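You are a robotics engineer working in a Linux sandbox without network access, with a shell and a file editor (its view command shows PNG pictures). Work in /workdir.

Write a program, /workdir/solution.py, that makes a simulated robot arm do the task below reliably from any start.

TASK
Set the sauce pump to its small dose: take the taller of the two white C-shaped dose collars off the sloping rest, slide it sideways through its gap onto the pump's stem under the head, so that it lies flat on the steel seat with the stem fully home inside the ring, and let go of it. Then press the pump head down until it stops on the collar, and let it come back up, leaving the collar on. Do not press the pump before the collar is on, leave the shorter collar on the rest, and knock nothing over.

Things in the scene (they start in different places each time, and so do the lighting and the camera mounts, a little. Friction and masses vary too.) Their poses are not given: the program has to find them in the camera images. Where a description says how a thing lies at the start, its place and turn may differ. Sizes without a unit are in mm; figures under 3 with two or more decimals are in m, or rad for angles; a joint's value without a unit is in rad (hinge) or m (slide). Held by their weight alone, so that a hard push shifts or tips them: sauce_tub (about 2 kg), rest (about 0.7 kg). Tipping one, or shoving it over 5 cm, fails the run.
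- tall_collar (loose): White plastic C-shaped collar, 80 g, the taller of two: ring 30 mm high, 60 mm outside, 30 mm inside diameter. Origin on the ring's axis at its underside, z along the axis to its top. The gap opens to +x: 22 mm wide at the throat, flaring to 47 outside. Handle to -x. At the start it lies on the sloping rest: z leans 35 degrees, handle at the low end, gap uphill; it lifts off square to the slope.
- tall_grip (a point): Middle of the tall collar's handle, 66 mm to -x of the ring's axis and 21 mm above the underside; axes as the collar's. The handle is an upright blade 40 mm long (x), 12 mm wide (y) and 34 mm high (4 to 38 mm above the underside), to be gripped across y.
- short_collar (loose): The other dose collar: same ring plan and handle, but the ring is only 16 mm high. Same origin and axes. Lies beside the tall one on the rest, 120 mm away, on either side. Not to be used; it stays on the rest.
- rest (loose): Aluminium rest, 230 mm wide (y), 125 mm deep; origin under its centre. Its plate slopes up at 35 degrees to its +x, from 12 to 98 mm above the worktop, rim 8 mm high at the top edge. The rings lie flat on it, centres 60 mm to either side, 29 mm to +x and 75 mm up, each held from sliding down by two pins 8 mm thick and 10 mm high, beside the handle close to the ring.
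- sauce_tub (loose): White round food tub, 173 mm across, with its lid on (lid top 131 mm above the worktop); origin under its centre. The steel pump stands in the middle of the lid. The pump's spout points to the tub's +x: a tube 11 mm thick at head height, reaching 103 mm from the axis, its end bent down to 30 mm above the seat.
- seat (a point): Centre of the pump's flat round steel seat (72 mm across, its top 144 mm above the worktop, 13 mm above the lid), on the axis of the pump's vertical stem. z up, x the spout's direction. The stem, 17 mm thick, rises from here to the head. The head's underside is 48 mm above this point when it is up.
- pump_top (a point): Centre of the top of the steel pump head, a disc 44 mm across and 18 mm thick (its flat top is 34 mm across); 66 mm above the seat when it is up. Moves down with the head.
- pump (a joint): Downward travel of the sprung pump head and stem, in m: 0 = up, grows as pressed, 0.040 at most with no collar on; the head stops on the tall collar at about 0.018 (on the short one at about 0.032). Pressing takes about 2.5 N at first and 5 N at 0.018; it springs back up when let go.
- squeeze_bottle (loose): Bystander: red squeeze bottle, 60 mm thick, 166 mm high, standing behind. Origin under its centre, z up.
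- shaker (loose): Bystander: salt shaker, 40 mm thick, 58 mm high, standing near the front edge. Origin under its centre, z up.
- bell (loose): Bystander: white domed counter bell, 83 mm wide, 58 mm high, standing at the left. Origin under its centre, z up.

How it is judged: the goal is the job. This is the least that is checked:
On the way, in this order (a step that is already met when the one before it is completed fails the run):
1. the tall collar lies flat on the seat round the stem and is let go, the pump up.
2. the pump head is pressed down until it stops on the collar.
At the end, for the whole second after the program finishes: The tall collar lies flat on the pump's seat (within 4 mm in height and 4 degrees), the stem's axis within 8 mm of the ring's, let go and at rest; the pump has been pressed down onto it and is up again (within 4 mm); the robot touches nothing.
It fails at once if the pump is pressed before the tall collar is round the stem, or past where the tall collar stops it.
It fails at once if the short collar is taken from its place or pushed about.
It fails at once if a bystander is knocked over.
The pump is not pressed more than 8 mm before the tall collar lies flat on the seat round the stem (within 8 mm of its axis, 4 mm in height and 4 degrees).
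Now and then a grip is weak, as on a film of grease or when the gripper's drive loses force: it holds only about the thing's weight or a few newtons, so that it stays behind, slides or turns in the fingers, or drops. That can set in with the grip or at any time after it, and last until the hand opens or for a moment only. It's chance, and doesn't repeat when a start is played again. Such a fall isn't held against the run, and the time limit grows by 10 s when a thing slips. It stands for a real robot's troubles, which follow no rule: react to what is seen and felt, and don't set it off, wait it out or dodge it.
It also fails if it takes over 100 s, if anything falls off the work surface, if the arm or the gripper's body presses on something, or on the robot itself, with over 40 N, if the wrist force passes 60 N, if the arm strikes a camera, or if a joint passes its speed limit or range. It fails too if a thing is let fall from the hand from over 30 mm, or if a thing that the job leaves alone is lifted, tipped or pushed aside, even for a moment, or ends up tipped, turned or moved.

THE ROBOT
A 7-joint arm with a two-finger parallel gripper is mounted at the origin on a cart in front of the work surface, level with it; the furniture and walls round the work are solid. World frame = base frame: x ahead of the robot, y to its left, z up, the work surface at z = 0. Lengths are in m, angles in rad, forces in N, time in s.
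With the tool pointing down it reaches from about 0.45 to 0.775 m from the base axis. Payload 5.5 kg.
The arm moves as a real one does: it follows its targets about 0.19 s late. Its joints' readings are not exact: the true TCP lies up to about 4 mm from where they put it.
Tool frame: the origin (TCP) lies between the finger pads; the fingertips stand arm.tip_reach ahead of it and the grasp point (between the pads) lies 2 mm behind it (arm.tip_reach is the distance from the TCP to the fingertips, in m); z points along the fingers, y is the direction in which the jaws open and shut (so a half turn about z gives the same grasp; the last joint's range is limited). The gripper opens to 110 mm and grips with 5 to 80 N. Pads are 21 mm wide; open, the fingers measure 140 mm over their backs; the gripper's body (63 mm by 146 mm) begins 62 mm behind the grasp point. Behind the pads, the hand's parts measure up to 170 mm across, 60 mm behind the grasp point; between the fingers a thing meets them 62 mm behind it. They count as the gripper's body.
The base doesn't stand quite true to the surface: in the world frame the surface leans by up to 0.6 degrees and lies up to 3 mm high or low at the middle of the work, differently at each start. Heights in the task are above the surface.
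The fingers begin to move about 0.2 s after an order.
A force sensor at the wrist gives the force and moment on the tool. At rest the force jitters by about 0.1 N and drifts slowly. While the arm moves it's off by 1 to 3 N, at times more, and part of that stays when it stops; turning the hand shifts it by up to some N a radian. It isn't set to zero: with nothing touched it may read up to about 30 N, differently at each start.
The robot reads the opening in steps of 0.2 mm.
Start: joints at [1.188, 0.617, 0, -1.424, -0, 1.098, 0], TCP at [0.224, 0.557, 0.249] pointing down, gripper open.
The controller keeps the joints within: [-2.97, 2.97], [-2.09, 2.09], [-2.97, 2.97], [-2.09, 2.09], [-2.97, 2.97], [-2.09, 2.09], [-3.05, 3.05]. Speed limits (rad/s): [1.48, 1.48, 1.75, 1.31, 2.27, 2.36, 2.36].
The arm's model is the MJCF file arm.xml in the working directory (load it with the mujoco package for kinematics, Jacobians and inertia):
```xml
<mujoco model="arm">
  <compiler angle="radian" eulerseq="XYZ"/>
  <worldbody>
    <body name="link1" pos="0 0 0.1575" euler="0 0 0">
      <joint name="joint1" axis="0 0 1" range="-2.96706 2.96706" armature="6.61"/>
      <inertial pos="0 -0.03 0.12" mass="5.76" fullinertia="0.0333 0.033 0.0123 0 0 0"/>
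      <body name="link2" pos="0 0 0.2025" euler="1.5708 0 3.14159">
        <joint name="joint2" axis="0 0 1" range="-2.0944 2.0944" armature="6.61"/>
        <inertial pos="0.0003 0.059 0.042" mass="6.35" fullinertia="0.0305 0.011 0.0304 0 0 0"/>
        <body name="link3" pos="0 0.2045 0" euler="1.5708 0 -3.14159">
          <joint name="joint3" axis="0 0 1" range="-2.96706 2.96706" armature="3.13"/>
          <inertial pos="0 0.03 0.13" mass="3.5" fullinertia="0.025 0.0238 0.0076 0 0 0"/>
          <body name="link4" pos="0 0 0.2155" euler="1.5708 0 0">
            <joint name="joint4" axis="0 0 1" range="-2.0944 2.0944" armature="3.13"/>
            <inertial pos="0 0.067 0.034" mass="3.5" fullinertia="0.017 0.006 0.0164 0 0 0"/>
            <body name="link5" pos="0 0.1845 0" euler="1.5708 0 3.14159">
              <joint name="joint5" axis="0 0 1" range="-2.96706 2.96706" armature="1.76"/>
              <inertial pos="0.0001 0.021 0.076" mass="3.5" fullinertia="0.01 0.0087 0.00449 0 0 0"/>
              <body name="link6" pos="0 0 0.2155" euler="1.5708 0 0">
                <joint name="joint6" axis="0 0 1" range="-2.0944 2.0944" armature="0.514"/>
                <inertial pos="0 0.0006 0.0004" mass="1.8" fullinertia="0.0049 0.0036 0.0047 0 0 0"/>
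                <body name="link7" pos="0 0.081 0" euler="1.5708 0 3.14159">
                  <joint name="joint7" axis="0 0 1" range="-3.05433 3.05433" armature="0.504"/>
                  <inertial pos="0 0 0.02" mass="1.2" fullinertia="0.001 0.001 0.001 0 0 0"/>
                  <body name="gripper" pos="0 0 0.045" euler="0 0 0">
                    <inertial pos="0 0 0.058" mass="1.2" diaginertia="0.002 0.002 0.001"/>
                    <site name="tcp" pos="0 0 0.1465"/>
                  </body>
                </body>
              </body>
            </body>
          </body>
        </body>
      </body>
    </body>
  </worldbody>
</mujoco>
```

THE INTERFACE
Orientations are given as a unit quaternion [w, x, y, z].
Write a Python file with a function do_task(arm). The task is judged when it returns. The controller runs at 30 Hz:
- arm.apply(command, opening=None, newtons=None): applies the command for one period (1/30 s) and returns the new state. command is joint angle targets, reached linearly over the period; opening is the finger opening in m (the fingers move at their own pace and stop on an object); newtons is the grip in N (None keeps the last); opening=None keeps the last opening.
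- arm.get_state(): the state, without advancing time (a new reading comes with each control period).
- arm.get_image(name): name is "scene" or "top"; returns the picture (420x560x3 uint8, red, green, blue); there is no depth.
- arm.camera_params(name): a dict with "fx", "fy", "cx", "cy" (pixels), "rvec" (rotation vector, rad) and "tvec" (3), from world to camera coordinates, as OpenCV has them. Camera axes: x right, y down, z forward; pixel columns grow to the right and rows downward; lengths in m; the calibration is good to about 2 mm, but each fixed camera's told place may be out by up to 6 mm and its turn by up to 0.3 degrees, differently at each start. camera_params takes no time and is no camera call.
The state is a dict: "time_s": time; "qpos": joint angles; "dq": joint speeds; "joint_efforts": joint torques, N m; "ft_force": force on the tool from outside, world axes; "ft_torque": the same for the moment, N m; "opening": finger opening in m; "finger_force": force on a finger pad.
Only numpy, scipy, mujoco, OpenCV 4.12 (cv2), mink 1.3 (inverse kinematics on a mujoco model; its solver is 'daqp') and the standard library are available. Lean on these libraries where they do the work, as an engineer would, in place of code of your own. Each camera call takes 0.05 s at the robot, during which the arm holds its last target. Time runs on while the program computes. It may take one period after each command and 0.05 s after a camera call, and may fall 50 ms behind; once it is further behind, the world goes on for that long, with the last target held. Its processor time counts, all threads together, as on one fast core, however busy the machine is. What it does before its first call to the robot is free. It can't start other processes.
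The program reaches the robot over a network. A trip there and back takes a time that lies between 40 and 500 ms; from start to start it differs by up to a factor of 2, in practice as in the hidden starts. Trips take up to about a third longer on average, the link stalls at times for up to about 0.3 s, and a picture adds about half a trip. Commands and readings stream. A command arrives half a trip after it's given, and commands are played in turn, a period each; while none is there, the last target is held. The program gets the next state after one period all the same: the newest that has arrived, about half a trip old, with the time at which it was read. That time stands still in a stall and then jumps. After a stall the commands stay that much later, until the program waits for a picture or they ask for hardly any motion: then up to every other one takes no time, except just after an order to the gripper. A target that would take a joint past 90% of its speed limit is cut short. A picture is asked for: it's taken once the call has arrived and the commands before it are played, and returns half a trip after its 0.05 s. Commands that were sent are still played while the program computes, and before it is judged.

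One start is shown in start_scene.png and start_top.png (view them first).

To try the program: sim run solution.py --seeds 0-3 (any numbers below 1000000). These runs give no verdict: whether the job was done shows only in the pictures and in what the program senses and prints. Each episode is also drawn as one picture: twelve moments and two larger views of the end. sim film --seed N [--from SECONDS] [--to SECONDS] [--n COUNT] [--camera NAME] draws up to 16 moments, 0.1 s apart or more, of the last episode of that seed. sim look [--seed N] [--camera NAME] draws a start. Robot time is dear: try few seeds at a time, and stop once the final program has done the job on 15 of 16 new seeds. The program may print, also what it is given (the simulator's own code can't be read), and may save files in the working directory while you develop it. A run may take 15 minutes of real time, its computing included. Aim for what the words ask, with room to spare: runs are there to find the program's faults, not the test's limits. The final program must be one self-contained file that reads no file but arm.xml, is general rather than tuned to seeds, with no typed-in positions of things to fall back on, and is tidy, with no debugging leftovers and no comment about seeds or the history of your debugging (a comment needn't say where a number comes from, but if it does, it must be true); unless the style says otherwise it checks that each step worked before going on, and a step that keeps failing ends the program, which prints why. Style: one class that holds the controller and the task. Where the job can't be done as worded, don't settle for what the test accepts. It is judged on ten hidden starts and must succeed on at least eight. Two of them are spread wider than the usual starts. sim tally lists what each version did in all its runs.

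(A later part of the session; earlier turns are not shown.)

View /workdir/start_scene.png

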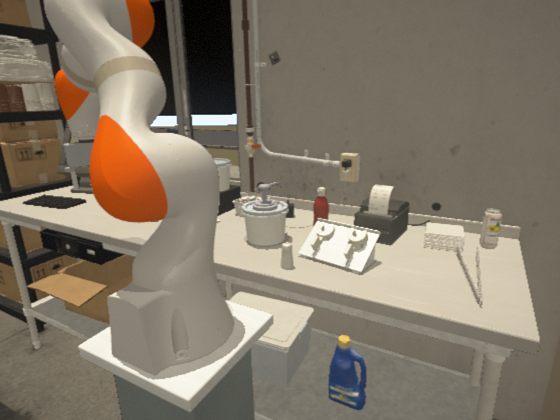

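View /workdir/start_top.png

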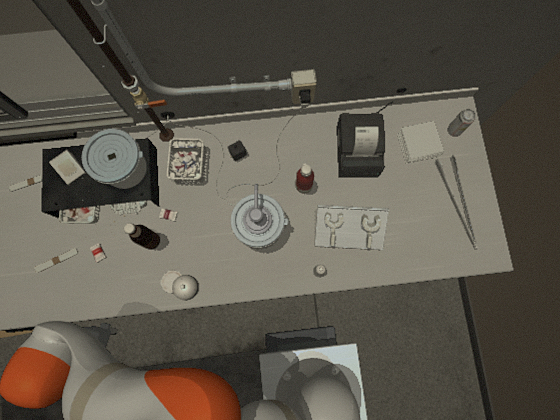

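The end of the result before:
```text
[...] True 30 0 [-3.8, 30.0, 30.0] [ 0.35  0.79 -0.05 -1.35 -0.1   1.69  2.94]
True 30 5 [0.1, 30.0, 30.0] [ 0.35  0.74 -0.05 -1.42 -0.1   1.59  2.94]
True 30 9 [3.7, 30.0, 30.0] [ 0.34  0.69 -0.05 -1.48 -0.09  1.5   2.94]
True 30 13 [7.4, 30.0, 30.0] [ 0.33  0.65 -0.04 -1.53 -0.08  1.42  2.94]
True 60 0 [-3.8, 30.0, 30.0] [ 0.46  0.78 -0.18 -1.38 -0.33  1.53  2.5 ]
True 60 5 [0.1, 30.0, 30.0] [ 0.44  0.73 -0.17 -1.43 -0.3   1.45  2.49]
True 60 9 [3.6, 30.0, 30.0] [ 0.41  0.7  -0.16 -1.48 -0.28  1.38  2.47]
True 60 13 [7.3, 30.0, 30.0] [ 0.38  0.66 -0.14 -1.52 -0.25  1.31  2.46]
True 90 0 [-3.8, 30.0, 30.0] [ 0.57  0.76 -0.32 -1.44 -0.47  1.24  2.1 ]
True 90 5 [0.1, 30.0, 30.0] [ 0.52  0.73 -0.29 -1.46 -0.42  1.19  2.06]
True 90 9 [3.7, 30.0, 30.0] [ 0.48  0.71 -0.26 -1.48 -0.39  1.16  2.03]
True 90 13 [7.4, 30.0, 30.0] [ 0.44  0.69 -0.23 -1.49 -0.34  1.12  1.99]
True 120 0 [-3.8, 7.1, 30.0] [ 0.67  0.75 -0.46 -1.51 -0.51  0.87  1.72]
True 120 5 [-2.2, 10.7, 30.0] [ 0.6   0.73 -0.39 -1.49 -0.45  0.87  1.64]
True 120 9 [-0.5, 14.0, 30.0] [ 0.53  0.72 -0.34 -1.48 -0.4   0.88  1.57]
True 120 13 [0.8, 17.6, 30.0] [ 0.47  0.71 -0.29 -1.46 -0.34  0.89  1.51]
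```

```bash
cd /workdir; cat > dev/t7.py <<'E'
from pv import *
import mujoco
t=S.PumpTask(Fake(pickle.load(open(sorted(glob.glob('data/cap_*'))[14],'rb'))));t.survey();rng=np.random.default_rng(0);rows=[]
m,d=t.model,t.data;C=t.slot(t.standing('rest'),-1)
for k in range(400):
    G=t.grip_frame(np.radians(rng.uniform(20,44)));w=S.SimpleNamespace(yaw=rng.uniform(.5,2),pitch=rng.uniform(0,.2))
    q=t.solve(t.fitting_frame(w,G,0,0) if k%2 else C@G)
    if q is None: continue
    t.tool_at(q,S.OPEN)
    for a in t.geoms(['hand']):
        for b in t.geoms(['tub','rest']):
            def f(a,b,far,fl=0):
                m.opt.disableflags=fl;r=mujoco.mj_geomDistance(m,d,a,b,far,None);m.opt.disableflags=0;return r
            L=int(mujoco.mjtDisableBit.mjDSBL_NATIVECCD)
            r=[f(a,b,.03),f(b,a,.03),f(a,b,.03,L),f(a,b,.012,L),f(a,b,.012)]
            if r[0]<.012: rows.append(r+[a,b])
R=np.array(rows);z=R[:,0]==0;np.set_printoptions(suppress=True,linewidth=200);print(len(R),z.sum());print((R[z][:25]*[1e3,1e3,1e3,1e3,1e3,1,1]).round(1))
for c in(2,3): e=(R[~z,c]-R[~z,0])*1000;print(np.percentile(e,[0,1,50,99,100]).round(2))
print((R[~z][np.argsort(-abs(R[~z,3]-R[~z,0]))[:10]]*[1e3,1e3,1e3,1e3,1e3,1,1]).round(1))
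E
python dev/t7.py
```

```text
475 95
[[ 0.   0.  12.8 12.  12.   8.  45. ]
 [ 0.   0.  11.6 11.6  0.   7.  45. ]
 [ 0.   0.  12.4 12.  12.  10.  45. ]
 [ 0.   0.  23.4 12.  12.  11.  48. ]
 [ 0.   0.  12.3 12.  12.  10.  45. ]
 [ 0.   0.  11.8 11.8  0.   7.  45. ]
 [ 0.   0.  12.7 12.  12.  11.  45. ]
 [ 0.   0.  11.8 11.8  0.  10.  45. ]
 [ 0.   0.  11.7 11.7  0.   7.  45. ]
 [ 0.   0.  11.7 11.7  0.  10.  45. ]
 [ 0.   0.  12.7 12.  12.   8.  45. ]
 [ 0.   0.  12.7 12.  12.  11.  45. ]
 [ 0.   0.  21.7 12.  12.   8.  48. ]
 [ 0.   0.  27.4 12.  12.   8.  52. ]
 [ 0.   0.  13.  12.  12.   8.  45. ]
 [ 0.   0.  12.1 12.  12.   7.  45. ]
 [ 0.   0.  11.6 11.6  0.   7.  45. ]
 [ 0.   0.  11.9 11.9  0.  10.  45. ]
 [ 0.   0.  14.8 12.  12.   6.  52. ]
 [ 0.   0.  11.9 11.9  0.   7.  45. ]
 [ 0.   0.  12.5 12.  12.   8.  45. ]
 [ 0.   0.  12.4 12.  12.   7.  45. ]
 [ 0.   0.  11.8 11.8  0.  10.  45. ]
 [ 0.   0.  11.7 11.7  0.   7.  45. ]
 [ 0.   0.  12.9 12.  12.   8.  45. ]]
[-2.25 -1.57 -0.    0.    0.  ]
[-1.14 -0.99  0.    0.    0.  ]
[[-3.1 -3.1 -4.4 -4.2 -3.1  6.  52. ]
 [-2.1 -2.1 -3.4 -3.2 -2.1  6.  52. ]
 [-1.5 -1.5 -2.7 -2.5 -1.5  6.  52. ]
 [-3.1 -3.1 -4.2 -4.1 -3.1  6.  52. ]
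 [-2.4 -2.4 -3.5 -3.4 -2.4  6.  52. ]
 [-1.7 -1.7 -2.7 -2.6 -1.7  6.  52. ]
 [-0.6 -0.6 -1.7 -1.5 -0.6  6.  52. ]
 [-1.1 -1.1 -2.1 -2.  -1.1  6.  52. ]
 [-2.9 -2.9 -3.8 -3.7 -2.9  6.  52. ]
 [-2.1 -2.1 -3.  -2.9 -2.1  6.  52. ]]
```

```bash
cd /workdir; PYTHONPATH=dev python - <<'E'
from ed import Ed
with Ed() as rep:
    rep('''        gaps = (mujoco.mj_geomDistance(self.model, self.data, mine[i], theirs[j], far, None)
                for i, j in near)
        # MuJoCo can return an exact 0 for boxes that are apart but have parallel faces.
        return min((gap for gap in gaps if gap != 0), default=far)
''','''        return min((mujoco.mj_geomDistance(self.model, self.data, mine[i], theirs[j], far, None)
                    for i, j in near), default=far)
''')
    rep('''    kind = mujoco.mjtGeom
''','''    # The native routine can give a distance of 0 for shapes that are apart.
    spec.option.disableflags |= mujoco.mjtDisableBit.mjDSBL_NATIVECCD
    kind = mujoco.mjtGeom
''')
    rep("def plan_fitting(self, grip):","def plan_fitting(self, grip, margin):")
    rep("np.radians([0, 5, 9])","np.radians([0, 3, 6, 9, 11, 13])")
    rep("for p in places], 0.006):","for p in places], margin):")
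    rep("if lean > -0.9 and self.plan_fitting(grip):","if lean > -0.9 and self.plan_fitting(grip, 0.006):")
    rep("way = self.plan_fitting(grip)\n","way = self.plan_fitting(grip, 0.005) or self.plan_fitting(grip, 0.002)\n")
    rep("leans = [0, 5, 10, 15, 20, 24, 28, 32, 36, 40, 44, 50, *range(-15, -181, -15)]","leans = [*range(0, 30, 5), *range(28, 53, 2), *range(-15, -181, -15)]")
    rep('''        near = shifted(grasp, 0.028 * Z)
        self.line(near, 0.07)
        zero = self.arrive(0.3)
        if self.feel(grasp, 0.015, 4, zero):
            self.say("the fingers met something on the way to the handle")
        elif self.take_hold(free, zero):
            for T in away:
                self.line(T, 0.1, self.lost)
            return grip
        self.move_fingers(OPEN)
        self.line(shifted(self.tool(), 0.06 * Z), 0.1)
        return None

    def take_hold(self, free, zero):
        """Close on the handle and lift it to free; put it back unless its weight is felt."""
        grasp = self.tool()
        self.move_fingers(0, GRIP)
        if abs(self.state["opening"] - BLADE) > 0.003 or self.state["finger_force"] < GRIP / 2:
            self.say("the grip is not sound")
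            return False
        self.line(free, 0.03)
        carried = (zero - self.arrive(0.35))[2]
        if self.lost():
            self.say("the handle slid out of the fingers")
            return False
        if carried < 0.45 * WEIGHT:
            self.say(f"the hand carries only {carried:.2f} N")
            self.line(grasp, 0.02)
            return False
        return True
''','''        self.line(shifted(grasp, 0.028 * Z), 0.08)
        for _ in range(2):
            zero = self.arrive(0.3)
            if self.feel(grasp, 0.018, 4, zero):
                self.say("the fingers met something on the way to the handle")
                break
            if self.take_hold(free, zero):
                if all(self.line(T, 0.1, self.lost) for T in away):
                    return grip
                self.say("the handle slid out of the fingers")
                return None
            missed = abs(self.state["opening"] - BLADE) > 0.003
            self.move_fingers(OPEN)
            if missed:
                break
        self.line(shifted(self.tool(), 0.06 * Z), 0.1)
        return None

    def take_hold(self, free, zero):
        """Close on the handle and lift it to free; put it back unless the hold feels sound."""
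        def sound():
            return abs(self.state["opening"] - BLADE) < 0.003 and self.state["finger_force"] > 0.7 * GRIP

        grasp = self.tool()
        self.move_fingers(0, GRIP)
        if not sound():
            self.say("the fingers have no firm hold of the handle")
            return False
        self.line(free, 0.035)
        force = self.arrive(0.3)
        carried = (zero - force)[2]
        if sound() and carried > 0.35 * WEIGHT:
            return True
        self.say(f"the pads press with {self.state['finger_force']:.0f} N and carry "
                 f"{carried:.1f} N; putting the collar back")
        if not self.lost():
            self.feel(grasp, 0.004, 2, force)
        return False
''')
    rep('''        self.line(at(-STANDOFF - 0.004, 0.045), 0.1)
        self.line(at(-STANDOFF, 0.015), 0.06)
        zero = self.arrive()
        contact = self.feel(at(-STANDOFF, HOVER), 0.008, 1.5, zero)
        contact = contact or self.feel(at(-0.022, HOVER), 0.012, 1.5, zero)
        for _ in range(0 if contact else 4):
            contact = self.feel(at(0, HOVER), 0.0035, 1.5, zero)
''','''        path, length = self.straight([at(-STANDOFF - 0.004, 0.045), at(-STANDOFF, HOVER + 0.003)])
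        self.play(path, 0.3 + length / 0.08)
        zero = self.arrive()
        contact = self.feel(at(-STANDOFF + 0.004, HOVER), 0.006, 1.5, zero)
        contact = contact or self.feel(at(-0.019, HOVER), 0.012, 1.5, zero)
        for _ in range(0 if contact else 4):
            contact = self.feel(at(-0.008, HOVER), 0.0035, 1.5, zero)
''')
    rep('''        if contact is None and not self.lost():
            zero = self.hold(0.2)
            if not self.feel(at(0, 0.0025), 0.003, 1.5, zero):
                self.feel(at(0, -0.004), 0.001, 1.5, zero)
            return True
''','''        contact = contact or self.feel(at(0, HOVER - 0.001), 0.006, 1.5, zero)
        if contact is None and not self.lost():
            if not self.feel(at(0, 0.002), 0.003, 1.5, zero):
                self.feel(at(0, -0.004), 0.0012, 1.5, zero)
            return True
''')
    rep('''            self.line(shifted(top, 0.005 * Z), 0.06)
            zero = self.arrive()
            head = self.feel(shifted(top, -0.007 * Z), 0.003, 1.3, zero)
''','''            self.line(shifted(top, 0.005 * Z), 0.08)
            zero = self.arrive()
            head = self.feel(shifted(top, -0.007 * Z), 0.004, 1.3, zero)
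''')
    rep("STROKE - 0.002), 0.02)","STROKE - 0.0015), 0.02)")
    rep('''                self.line(shifted(top, 0.04 * Z), 0.06)
                self.arrive()
''','''                self.line(shifted(top, 0.04 * Z), 0.06)
                self.hold(0.3)
''')
    rep('''        self.hold(0.3)
        self.move_fingers(OPEN)
''','''        self.hold(0.2)
        self.move_fingers(OPEN)
''')
E
sed -i 's/plan_fitting(G)/plan_fitting(G,.005)/' dev/plan.py dev/t5.py; OMP_NUM_THREADS=1 python dev/plan.py | cut -c1-110;  cat solution.py dev/wrap.py > dev/try.py; sim run dev/try.py --seeds 14,20-24
```

```text
[ 0.73 -0.05  0.  ] 0 (95, 0, np.float64(0.06)) [-0.9   0.87  0.47 -1.96 -0.09 -0.13 -0.57] 0.02 [0.59 0.04 0.
[0.66 0.02 0.  ] 36 (91, 6, np.float64(0.06)) [-0.33  0.68 -0.   -2.02 -0.    0.46 -0.17] 0.13 [ 0.63 -0.1   0
[0.66 0.02 0.  ] 0 (89, 0, np.float64(0.06)) [-0.93  0.86  0.49 -2.03 -0.13 -0.17 -0.58] 0.03 [ 0.42 -0.27  0.
[ 0.74 -0.05  0.  ] 28 (87, 0, np.float64(0.06)) [-0.53  0.68  0.02 -2.04  0.01  0.31 -0.14] 0.09 [ 0.55 -0.43
[ 0.69 -0.03  0.  ] 0 (94, 0, np.float64(0.06)) [-1.27  0.96  0.72 -2.03  0.07  0.08 -1.31] 0.03 [0.6  0.07 0.
[ 0.7  -0.06  0.  ] 0 (95, 0, np.float64(0.06)) [-1.05  0.99  0.61 -1.76  0.12  0.15 -1.15] 0.02 [0.57 0.1  0.
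[ 0.68 -0.06  0.  ] 0 (95, 0, np.float64(0.06)) [-1.09  0.89  0.43 -1.86 -0.05 -0.08 -0.56] 0.02 [0.6  0.08 0.
[ 0.67 -0.03  0.  ] 0 (90, 0, np.float64(0.06)) [-0.76  0.86  0.42 -1.95 -0.1  -0.15 -0.49] 0.02 [ 0.51 -0.02 
[ 0.75 -0.1   0.  ] 25 (92, 0, np.float64(0.06)) [-0.56  0.69  0.11 -2.02  0.05  0.29 -0.56] 0.11 [0.62 0.08 0
[ 0.75 -0.1   0.  ] 0 (93, 0, np.float64(0.06)) [-0.99  0.85  0.34 -1.9  -0.08 -0.14 -0.4 ] 0.03 [0.48 0.08 0.
[ 0.71 -0.04  0.  ] 0 (88, 0, np.float64(0.06)) [-0.68  0.81  0.34 -2.03 -0.13 -0.23 -0.35] 0.03 [ 0.41 -0.26 
[ 0.73 -0.08  0.  ] 10 (90, 0, np.float64(0.06)) [-0.63  0.76  0.29 -2.01  0.    0.   -0.48] 0.06 [ 0.54 -0.02
[ 0.71 -0.05  0.  ] 0 (95, 0, np.float64(0.06)) [-1.23  0.97  0.68 -1.91  0.1   0.13 -1.28] 0.03 [0.55 0.1  0.
[ 0.68 -0.08  0.  ] 15 (93, 0, np.float64(0.06)) [-0.72  0.73  0.18 -2.    0.03  0.1  -0.39] 0.08 [0.61 0.1  0
[ 0.66 -0.04  0.  ] 38 (87, 9, np.float64(0.06)) [-0.06  0.67 -0.02 -2.04 -0.02  0.48 -0.38] 0.14 [ 0.42 -0.29
[ 0.71 -0.06  0.  ] 10 (90, 0, np.float64(0.06)) [-0.37  0.74 -0.04 -2.02  0.   -0.04  0.07] 0.04 [ 0.49 -0.02
[ 0.66 -0.07  0.  ] 40 (90, 11, np.float64(0.06)) [-0.22  0.67 -0.04 -2.03 -0.04  0.51 -0.48] 0.16 [ 0.52 -0.3
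[ 0.64 -0.11  0.  ] 0 (89, 0, np.float64(0.06)) [-1.08  0.91  0.6  -1.98 -0.05 -0.06 -0.85] 0.02 [ 0.49 -0.04 
[ 0.68 -0.1   0.  ] 20 (90, 0, np.float64(0.06)) [-0.57  0.71  0.18 -2.    0.06  0.21 -0.59] 0.08 [ 0.59 -0.03
[0.65 0.04 0.  ] 20 (91, 0, np.float64(0.06)) [-0.41  0.71  0.24 -2.04  0.08  0.21 -0.77] 0.1 [ 0.43 -0.21  0.
seed 14: ran (57.28 s, 1.62 s of it while the program computed)
  peaks (forces smoothed over 0.04 s; joint_speed as a share of its limit): {'wrist_N': 14.97, 'joint_speed': 0.68}
  printed:
      1.5 s  the tall collar is the left one
      6.7 s    [plan_pick] lean 38 at [ 0.489 -0.019] tub [0.604 0.132]
     17.2 s    [take_hold] True carried [-0.12 -0.02  0.37]
     21.2 s    [see_grip] [-0.   0.  -0.2] [0.  2.5 0. ] [0.51]
     34.3 s    [feel] [-0.3 -0.2  3.4] short by [ 0.  -0.   5.4]
     34.3 s    [slide_on] True yaw 72 pitch 9
     40.7 s    [locate_collar] [605.4 133.6 143.8] [ 0.  -0.1 71.1] rel [ 2.3 -0.5  0. ] [ 0.  -0.  -1.2] [0.79]
     40.7 s  the collar is on the seat
     45.4 s    [feel] [-0.7  0.2  2.5] short by [0.  0.  8.3]
     51.9 s    [feel] [-1.9 -1.1  9.3] short by [ 0.1 -0.   1.4]
     55.4 s  the head stopped after 18.1 mm and is up again
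    data/run_11404.pkl [('tt', -0.1, 0.1), ('sr', 0.1, -0.1), ('tt', 0.0, -0.0), ('st', -0.1, 0.1), ('th', 0.1, -0.1), ('sh', -0.0, -0.0), ('sh', -0.0, 0.1)]
seed 20: ran (50.29 s, 1.26 s of it while the program computed)
  peaks (forces smoothed over 0.04 s; joint_speed as a share of its limit): {'wrist_N': 19.02, 'joint_speed': 0.71}
  printed:
      1.0 s  the tall collar is the right one
      5.7 s    [plan_pick] lean -0 at [ 0.539 -0.314] tub [0.499 0.074]
     15.2 s    [take_hold] True carried [-0.28 -0.18  0.74]
     19.8 s    [see_grip] [-1.8 -0.   0.3] [-0.  -0.1 -0. ] [0.55]
     30.9 s    [feel] [-1.  -0.4  4.5] short by [0.  0.  4.3]
     30.9 s    [slide_on] True yaw 87 pitch 0
     36.4 s    [locate_collar] [497.2  69.8 145.5] [-0.2  0.2 85.9] rel [-2.9  1.5  0. ] [ 0.  -0.  -1.5] [0.65]
     36.4 s  the collar is on the seat
     41.0 s    [feel] [-0.4 -0.1  2.7] short by [0. 0. 7.]
     45.4 s    [feel] [-0.9 -1.2  9.4] short by [ 0.2 -0.   1.5]
     48.7 s  the head stopped after 18.0 mm and is up again
    data/run_31516.pkl [('tt', -0.1, -0.0), ('sr', 0.1, 0.1), ('tt', 0.0, -0.0), ('st', -0.2, -0.1), ('th', 0.0, 0.0), ('sh', 0.0, -0.3), ('sh', -0.0, 0.3)]
seed 21: ran (61.01 s, 1.48 s of it while the program computed)
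  peaks (forces smoothed over 0.04 s; joint_speed as a share of its limit): {'wrist_N': 17.85, 'joint_speed': 0.72}
  printed:
      1.4 s  the tall collar is the right one
      5.7 s    [plan_pick] lean -0 at [ 0.637 -0.191] tub [0.469 0.367]
     16.5 s    [take_hold] True carried [-0.24  0.05  0.75]
     21.5 s    [see_grip] [-4.  -0.  -1.4] [-0.   4.8 -0. ] [0.58]
     21.5 s  the collar has turned 5 degrees and slid 4 mm in the fingers
     23.5 s    [see_grip] [ 4.1 -0.   1.5] [ 0.  -2.4 -0. ] [0.49, 0.48, 0.28, 0.2, 0.51]
     39.3 s    [feel] [-0.5 -1.   6.7] short by [0. 0. 4.]
     39.3 s    [slide_on] True yaw 99 pitch 0
     45.3 s    [locate_collar] [467.8 364.4 144.8] [-0.1  0.  98.8] rel [-0.7  1.   0. ] [-0.   0.  -0.1] [0.85]
     45.3 s  the collar is on the seat
     50.1 s    [feel] [-0.6 -0.2  2.2] short by [0.  0.  8.1]
     55.8 s    [feel] [-3.  -1.6  8. ] short by [-0.1 -0.   1.4]
     59.1 s  the head stopped after 18.1 mm and is up again
    data/run_42283.pkl [('tt', 0.0, -0.0), ('sr', -0.1, 0.1), ('tt', -0.0, -0.0), ('th', 0.0, 0.1), ('sh', 0.2, -0.1), ('sh', -0.1, 0.2), ('sh', -0.1, -0.1)]
seed 22: ran (49.09 s, 1.3 s of it while the program computed)
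  peaks (forces smoothed over 0.04 s; joint_speed as a share of its limit): {'wrist_N': 19.48, 'joint_speed': 0.71}
  printed:
      0.9 s  the tall collar is the left one
      5.1 s    [plan_pick] lean 30 at [ 0.493 -0.166] tub [0.477 0.27 ]
     13.4 s    [take_hold] True carried [0.34 0.02 1.03]
     17.9 s    [see_grip] [ 1.3 -0.  -0.7] [-0.   1.6  0. ] [0.51]
     30.0 s    [feel] [-0.2 -0.7  3.5] short by [-0.  -0.   1.9]
     30.0 s    [slide_on] True yaw 95 pitch 0
     34.9 s    [locate_collar] [476.6 265.  144. ] [ 0.  -0.1 94.5] rel [-3.8  0.2 -0. ] [-0.   0.  -0.2] [0.71]
     34.9 s  the collar is on the seat
     39.5 s    [feel] [-0.2 -0.2  2.4] short by [0.  0.  5.5]
     44.1 s    [feel] [-2.3 -1.5  9. ] short by [-0.  -0.   1.4]
     47.4 s  the head stopped after 18.1 mm and is up again
    data/run_11584.pkl [('tt', -0.0, 0.0), ('sr', 0.0, -0.0), ('tt', 0.0, -0.0), ('st', -0.1, 0.0), ('th', 0.0, -0.0), ('sh', 0.1, -0.1), ('sh', -0.1, 0.1)]
seed 23: ran (47.59 s, 1.46 s of it while the program computed)
  peaks (forces smoothed over 0.04 s; joint_speed as a share of its limit): {'wrist_N': 15.18, 'joint_speed': 0.71}
  printed:
      1.0 s  the tall collar is the left one
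      5.4 s    [plan_pick] lean -0 at [ 0.646 -0.026] tub [0.585 0.208]
     13.4 s    [take_hold] True carried [-0.06 -0.07  1.08]
     17.5 s    [see_grip] [-1.6  0.   3.9] [ 0.   1.2 -0. ] [0.77]
     27.2 s    [feel] [-1.3 -0.6  5. ] short by [-0.  -0.   0.3]
     27.2 s    [slide_on] True yaw 91 pitch 0
     32.4 s    [locate_collar] [582.5 207.8 146.2] [-0.  -0.  90.9] rel [0.3 1.3 0. ] [ 0.  0. -0.] [0.68]
     32.4 s  the collar is on the seat
     36.9 s    [feel] [-0.4 -0.2  2.4] short by [0.  0.  6.8]
     42.7 s    [feel] [-1.7 -1.3  8.4] short by [ 0.1 -0.1  1.4]
     46.0 s  the head stopped after 18.1 mm and is up again
    data/run_33805.pkl [('tt', -0.0, -0.0), ('sr', 0.0, 0.1), ('tt', -0.0, 0.0), ('st', 0.0, 0.1), ('th', 0.0, 0.0), ('sh', 0.4, -0.2), ('sh', -0.4, 0.1)]
seed 24: ran (50.72 s, 1.41 s of it while the program computed)
  peaks (forces smoothed over 0.04 s; joint_speed as a share of its limit): {'wrist_N': 19.26, 'joint_speed': 0.7}
  printed:
      1.2 s  the tall collar is the right one
      5.5 s    [plan_pick] lean 20 at [ 0.482 -0.332] tub [0.454 0.232]
     14.4 s    [take_hold] True carried [-0.32 -0.36  1.09]
     19.0 s    [see_grip] [-2.5 -0.  -1.4] [ 0.   2.9 -0. ] [0.39, 0.34, 0.39, 0.32, 0.29]
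     31.2 s    [feel] [-0.8 -1.3  6.5] short by [-0.  -0.   3.3]
     31.2 s    [slide_on] True yaw 95 pitch 0
     36.4 s    [locate_collar] [453.3 232.  143.9] [ 0.3 -0.4 94.7] rel [ 1.8 -0.1  0. ] [-0.   0.  -0.1] [0.56]
     36.4 s  the collar is on the seat
     40.3 s    [feel] [-0.2 -0.3  2.2] short by [0.  0.  9.2]
     45.7 s    [feel] [-1.4 -0.3  9.8] short by [0.1 0.1 1.4]
     49.0 s  the head stopped after 18.1 mm and is up again
    data/run_34038.pkl [('tt', 0.0, 0.1), ('sr', 0.0, -0.2), ('tt', 0.0, -0.0), ('st', -0.1, 0.2), ('th', 0.0, -0.1), ('sh', 0.1, 0.1), ('sh', -0.0, -0.1)]
seed 14 drawn, picture: /workdir/pics/film_39_14.png
seed 20 drawn, picture: /workdir/pics/film_39_20.png
seed 21 drawn, picture: /workdir/pics/film_39_21.png
seed 22 drawn, picture: /workdir/pics/film_39_22.png
seed 23 drawn, picture: /workdir/pics/film_39_23.png
seed 24 drawn, picture: /workdir/pics/film_39_24.png
6 run
```

```bash
cd /workdir; PYTHONPATH=dev python - <<'E'
from ed import Ed
with Ed() as rep:
    rep('''            grip = seen
            if turned > np.radians(4) or slid > 0.006:
                self.say(f"the collar has turned {np.degrees(turned):.0f} degrees "
                         f"and slid {1000 * slid:.0f} mm in the fingers")
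                if turned > np.radians(20) or slid > 0.012:
                    break
            elif self.slide_on(way, grip):
                self.let_go(-0.03 * self.seat(way.yaw)[:3, 0])
                return self.seat(way.yaw)
            if self.lost():
                return None
''','''            if turned > np.radians(4) or slid > 0.006:
                self.say(f"the collar has turned {np.degrees(turned):.0f} degrees "
                         f"and slid {1000 * slid:.0f} mm in the fingers")
                grip = seen
                if turned > np.radians(20) or slid > 0.012:
                    break
                continue
            # The picture is about as good as what was known before it, so meet half way.
            grip = between(grip, seen, 0.5)
            if self.slide_on(way, grip):
                self.let_go(-0.03 * self.seat(way.yaw)[:3, 0])
                return self.seat(way.yaw)
            if self.lost():
                return None
''')
    rep('''def angle_between(a, b):''','''def turn_between(A, B):
    return Rotation.from_matrix(B[:3, :3] @ A[:3, :3].T).as_rotvec()


def between(A, B, share):
    """The frame that lies the given share of the way from A to B."""
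    turned = turn_about(A[:3, 3], share * turn_between(A, B)) @ A
    return shifted(turned, share * (B - A)[:3, 3])


def angle_between(a, b):''')
    rep('''            shift = T[:3, 3] - start[:3, 3]
            turn = Rotation.from_matrix(T[:3, :3] @ start[:3, :3].T).as_rotvec()
            length = max(np.linalg.norm(shift), 0.1 * np.linalg.norm(turn), 1e-4)
''','''            length = max(np.linalg.norm((T - start)[:3, 3]),
                         0.1 * np.linalg.norm(turn_between(start, T)), 1e-4)
''')
    rep('''                between = shifted(turn_about(start[:3, 3], t * turn) @ start, t * shift)
                path.append(self.solve(between, path[-1]))
''','''                path.append(self.solve(between(start, T, t), path[-1]))
''')
    rep("contact or self.feel(at(0, HOVER - 0.001), 0.006, 1.5, zero)","contact or self.feel(at(0.0005, HOVER - 0.001), 0.006, 1.5, zero)")
    rep("at(0, 0.002), 0.003","at(0.0005, 0.002), 0.003");rep("at(0, -0.004), 0.0012","at(0.0005, -0.004), 0.0012")
    rep('''        for _ in range(2):
            zero = self.arrive(0.3)
''','''        for least_weight in (0.35 * WEIGHT, -WEIGHT):
            zero = self.arrive(0.3)
''')
    rep("if self.take_hold(free, zero):","if self.take_hold(free, zero, least_weight):")
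    rep("def take_hold(self, free, zero):","def take_hold(self, free, zero, least_weight):")
    rep("carried > 0.35 * WEIGHT:","carried > least_weight:")
E
sed -i 's/lambda s,r,f,z:/lambda s,r,f,z,w:/' dev/wrap.py
cat > dev/inject.py <<'E'

# dev only: fake a slip some time after the first firm grip
_ap=Rec.apply
def _apply(s,c,opening=None,newtons=None):
    if not hasattr(s,'n'): s.n=None
    if s.n is None and s.log and s.log[-1][3]['finger_force']>30: s.n=0
    if s.n is not None:
        s.n+=1
        if s.n==AT: opening,newtons=WIDTH,5;print('INJECT',s.log[-1][3]['time_s'])
        if s.n==AT+LEN: opening,newtons=0,40
    return _ap(s,c,opening,newtons)
Rec.apply=_apply
E
(cat solution.py dev/wrap.py dev/inject.py; echo "AT,LEN,WIDTH=150,25,.0119") > dev/try.py; sim run dev/try.py --seeds 23 | grep -v 'feel\]'
(cat solution.py dev/wrap.py dev/inject.py; echo "AT,LEN,WIDTH=125,10,.02") > dev/try2.py; sim run dev/try2.py --seeds 20,22 | grep -v 'feel\]'
```

```text
seed 23: ran (82.55 s, 1.88 s of it while the program computed)
  peaks (forces smoothed over 0.04 s; joint_speed as a share of its limit): {'wrist_N': 19.59, 'joint_speed': 0.71}
  printed:
      1.0 s  the tall collar is the left one
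      5.4 s    [plan_pick] lean -0 at [ 0.646 -0.026] tub [0.585 0.208]
     13.3 s    [take_hold] True carried [ 0.05 -0.11  0.81]
    INJECT 16.675
     17.5 s    [see_grip] [-0.2  0.  -1.4] [-0.   4.5 -0. ] [0.88]
     17.5 s  the collar has turned 4 degrees and slid 4 mm in the fingers
     19.2 s    [see_grip] [ 0.9 -0.  -2.5] [-0.  -0.1 -0. ] [0.71]
     22.1 s  the collar does not slide on; backing out
     23.6 s    [slide_on] False yaw 91 pitch 0
     25.0 s    [see_grip] [-2.2  0.  -9.3] [-0.   8.7  0. ] [0.7]
     25.0 s  the collar has turned 9 degrees and slid 1 mm in the fingers
     25.0 s  laying the collar down to take it afresh
     38.9 s    [locate_collar] [ 455.8 -194.8    2.2] [-0.  -0.  33.3] rel [-1.3  1.1 -0. ] [ 0.   0.  -0.6] [0.95]
     38.9 s    [plan_pick] lean -0 at [ 0.456 -0.195] tub [0.584 0.208]
     47.3 s    [take_hold] True carried [0.02 0.01 0.93]
     51.3 s    [see_grip] [-0.6 -0.   1.7] [-0.   0.8  0. ] [0.72]
     62.7 s    [slide_on] True yaw 91 pitch 0
     67.9 s    [locate_collar] [582.4 208.8 146.2] [-0. -0. 91.] rel [0.9 1.2 0. ] [-0. -0.  0.] [0.69]
     67.9 s  the collar is on the seat
     80.9 s  the head stopped after 18.0 mm and is up again
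    data/run_33805.pkl [('tt', -0.1, 0.0), ('sr', 0.1, 0.1), ('tt', -0.0, 0.0), ('st', 0.1, 0.1), ('th', 0.1, -0.0), ('sh', 0.6, -0.1), ('sh', -0.1, 0.1), ('sh', -0.2, 0.0), ('sh', -0.2, -0.1), ('sh', -0.0, 0.0)]
seed 23 drawn, picture: /workdir/pics/film_40_23.png
1 run
seed 20: ran (24.77 s, 2.1 s of it while the program computed)
  peaks (forces smoothed over 0.04 s; joint_speed as a share of its limit): {'wrist_N': 2.62, 'joint_speed': 0.71}
  printed:
      1.0 s  the tall collar is the right one
      5.9 s    [plan_pick] lean -0 at [ 0.538 -0.314] tub [0.499 0.074]
     15.3 s    [take_hold] True carried [-0.28 -0.17  0.89]
    INJECT 17.7333
     18.9 s  the collar has dropped
     22.3 s    [locate_collar] [480.5 -97.7  35.4] [-41.5 168.2   2.2] rel None [1.18, 1.01, 0.83, 0.66, 0.4, 0.27, 0.37, 1.29, 1.22, 0.91]
    Giving up: no grip reaches the collar.
    data/run_31516.pkl [('tt', -0.1, -0.0), ('sr', 0.1, 0.1), ('tt', 0.0, -0.0), ('st', -0.2, 0.0), ('th', 0.0, 0.0), ('sh', 0.0, -0.1)]
seed 22: ran (23.16 s, 1.7 s of it while the program computed)
  peaks (forces smoothed over 0.04 s; joint_speed as a share of its limit): {'wrist_N': 4.49, 'joint_speed': 0.71}
  printed:
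      0.8 s  the tall collar is the left one
      4.7 s    [plan_pick] lean 30 at [ 0.493 -0.166] tub [0.477 0.27 ]
     13.2 s    [take_hold] True carried [ 0.05 -0.09  1.17]
    INJECT 15.7333
     17.7 s  the collar has dropped
     20.8 s    [locate_collar] [5.925e+02 2.283e+02 3.000e-01] [ 1.000e-01  1.000e-01 -1.382e+02] rel None [0.76, 0.71, 0.76, 0.61, 0.39, 0.43, 0.49, 0.78, 0.79, 0.86]
     20.8 s    [plan_pick] lean -0 at [0.593 0.228] tub [0.477 0.269]
    Giving up: there is no clear way to the next pose.
    data/run_11584.pkl [('tt', -0.0, 0.0), ('sr', 0.0, -0.0), ('tt', 0.0, -0.0), ('st', -0.2, 0.1), ('th', -0.0, -0.0), ('sh', 0.1, -0.1)]
seed 20 drawn, picture: /workdir/pics/film_42_20.png
seed 22 drawn, picture: /workdir/pics/film_42_22.png
2 run
```

```bash
cd /workdir; cat > dev/lv.py <<'E'
from pv import *
rows=[]
for a in sys.argv[1:]:
    f,i=a.split(':');D,t,view=load(f'data/run_{f}.pkl');a,b=view(int(i)),view(int(i)+1);C=t.locate_collar(a,b,None);print(C.round(3))
    rows.append(np.hstack([draw(t,a,['tall'],6,40),draw(t,b,['tall'],6,40),fld(t,t.changes(a),['tall'],6,40),fld(t,t.changes(b),['tall'],6,40)]))
cv2.imwrite('/tmp/a.png',np.vstack(rows))
E
python dev/lv.py 31516:4 11584:4
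```

View /tmp/a.png

```text
[[-0.879 -0.465  0.107  0.481]
 [-0.462  0.885  0.052 -0.098]
 [-0.119 -0.003 -0.993  0.035]
 [ 0.     0.     0.     1.   ]]
Traceback (most recent call last):
  File "/workdir/dev/lv.py", line 4, in <module>
    f,i=a.split(':');D,t,view=load(f'data/run_{f}.pkl');a,b=view(int(i)),view(int(i)+1);C=t.locate_collar(a,b,None);print(C.round(3))
                                                                                          ~~~~~~~~~~~~~~~^^^^^^^^^^
  File "/workdir/solution.py", line 601, in locate_collar
    raise RuntimeError("the collar is not to be seen")
RuntimeError: the collar is not to be seen
```

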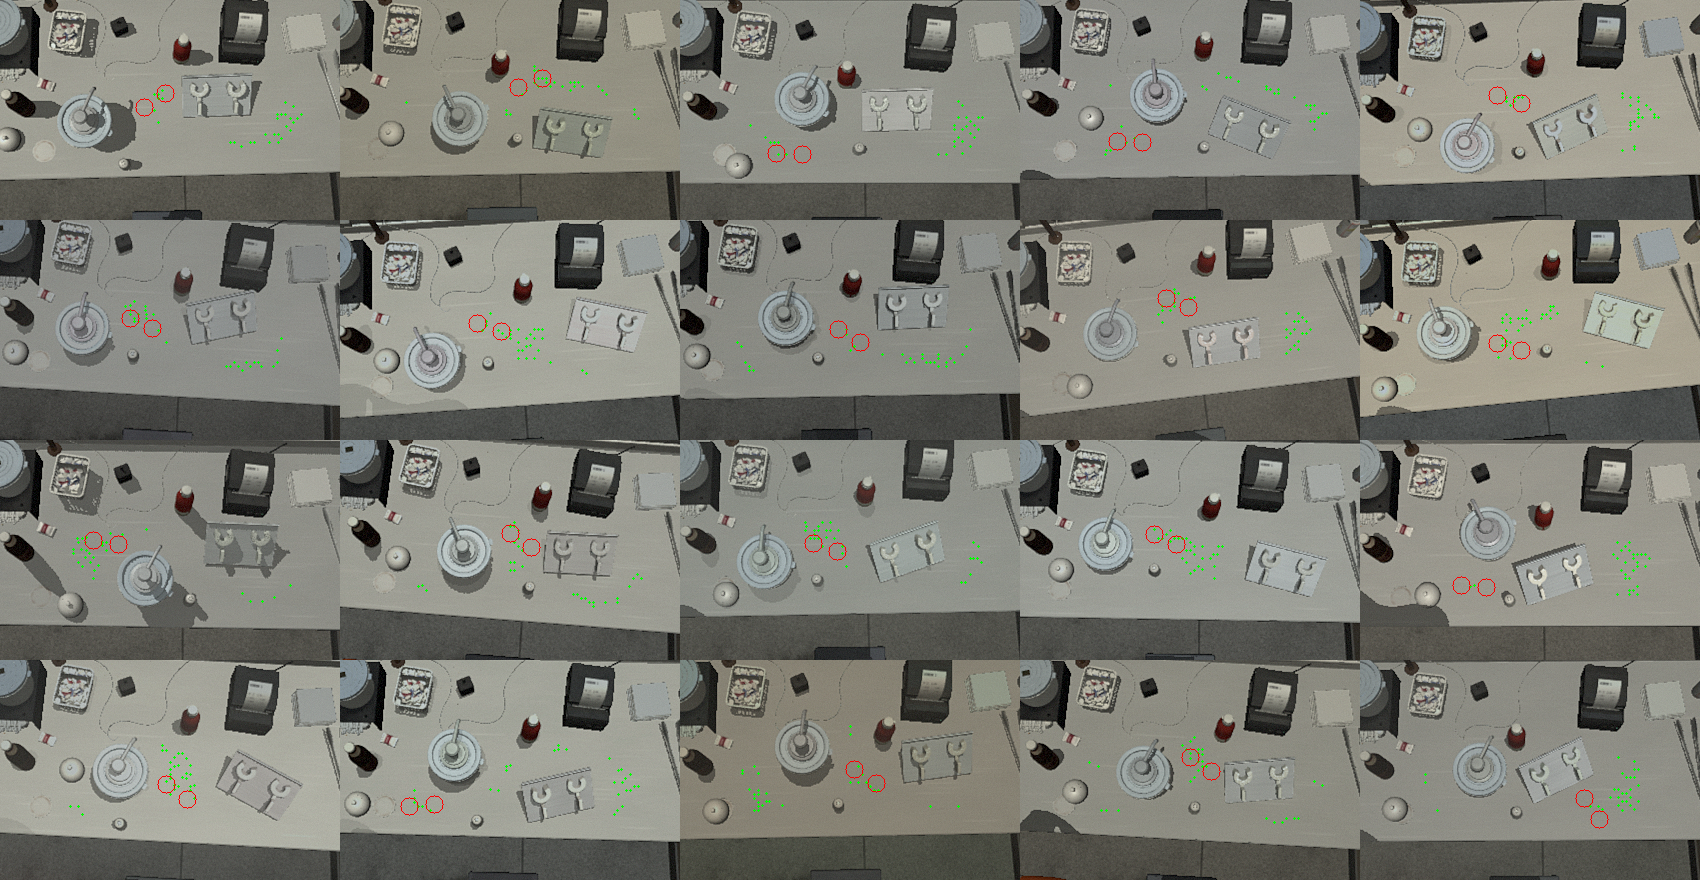

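```bash
cd /workdir; python dev/lv.py 31516:-2 11584:-2
```

View /tmp/a.png

```text
[[-0.879 -0.465  0.107  0.481]
 [-0.462  0.885  0.052 -0.098]
 [-0.119 -0.003 -0.993  0.035]
 [ 0.     0.     0.     1.   ]]
[[-0.746  0.666 -0.     0.593]
 [-0.666 -0.746 -0.002  0.228]
 [-0.001 -0.001  1.     0.   ]
 [ 0.     0.     0.     1.   ]]
```

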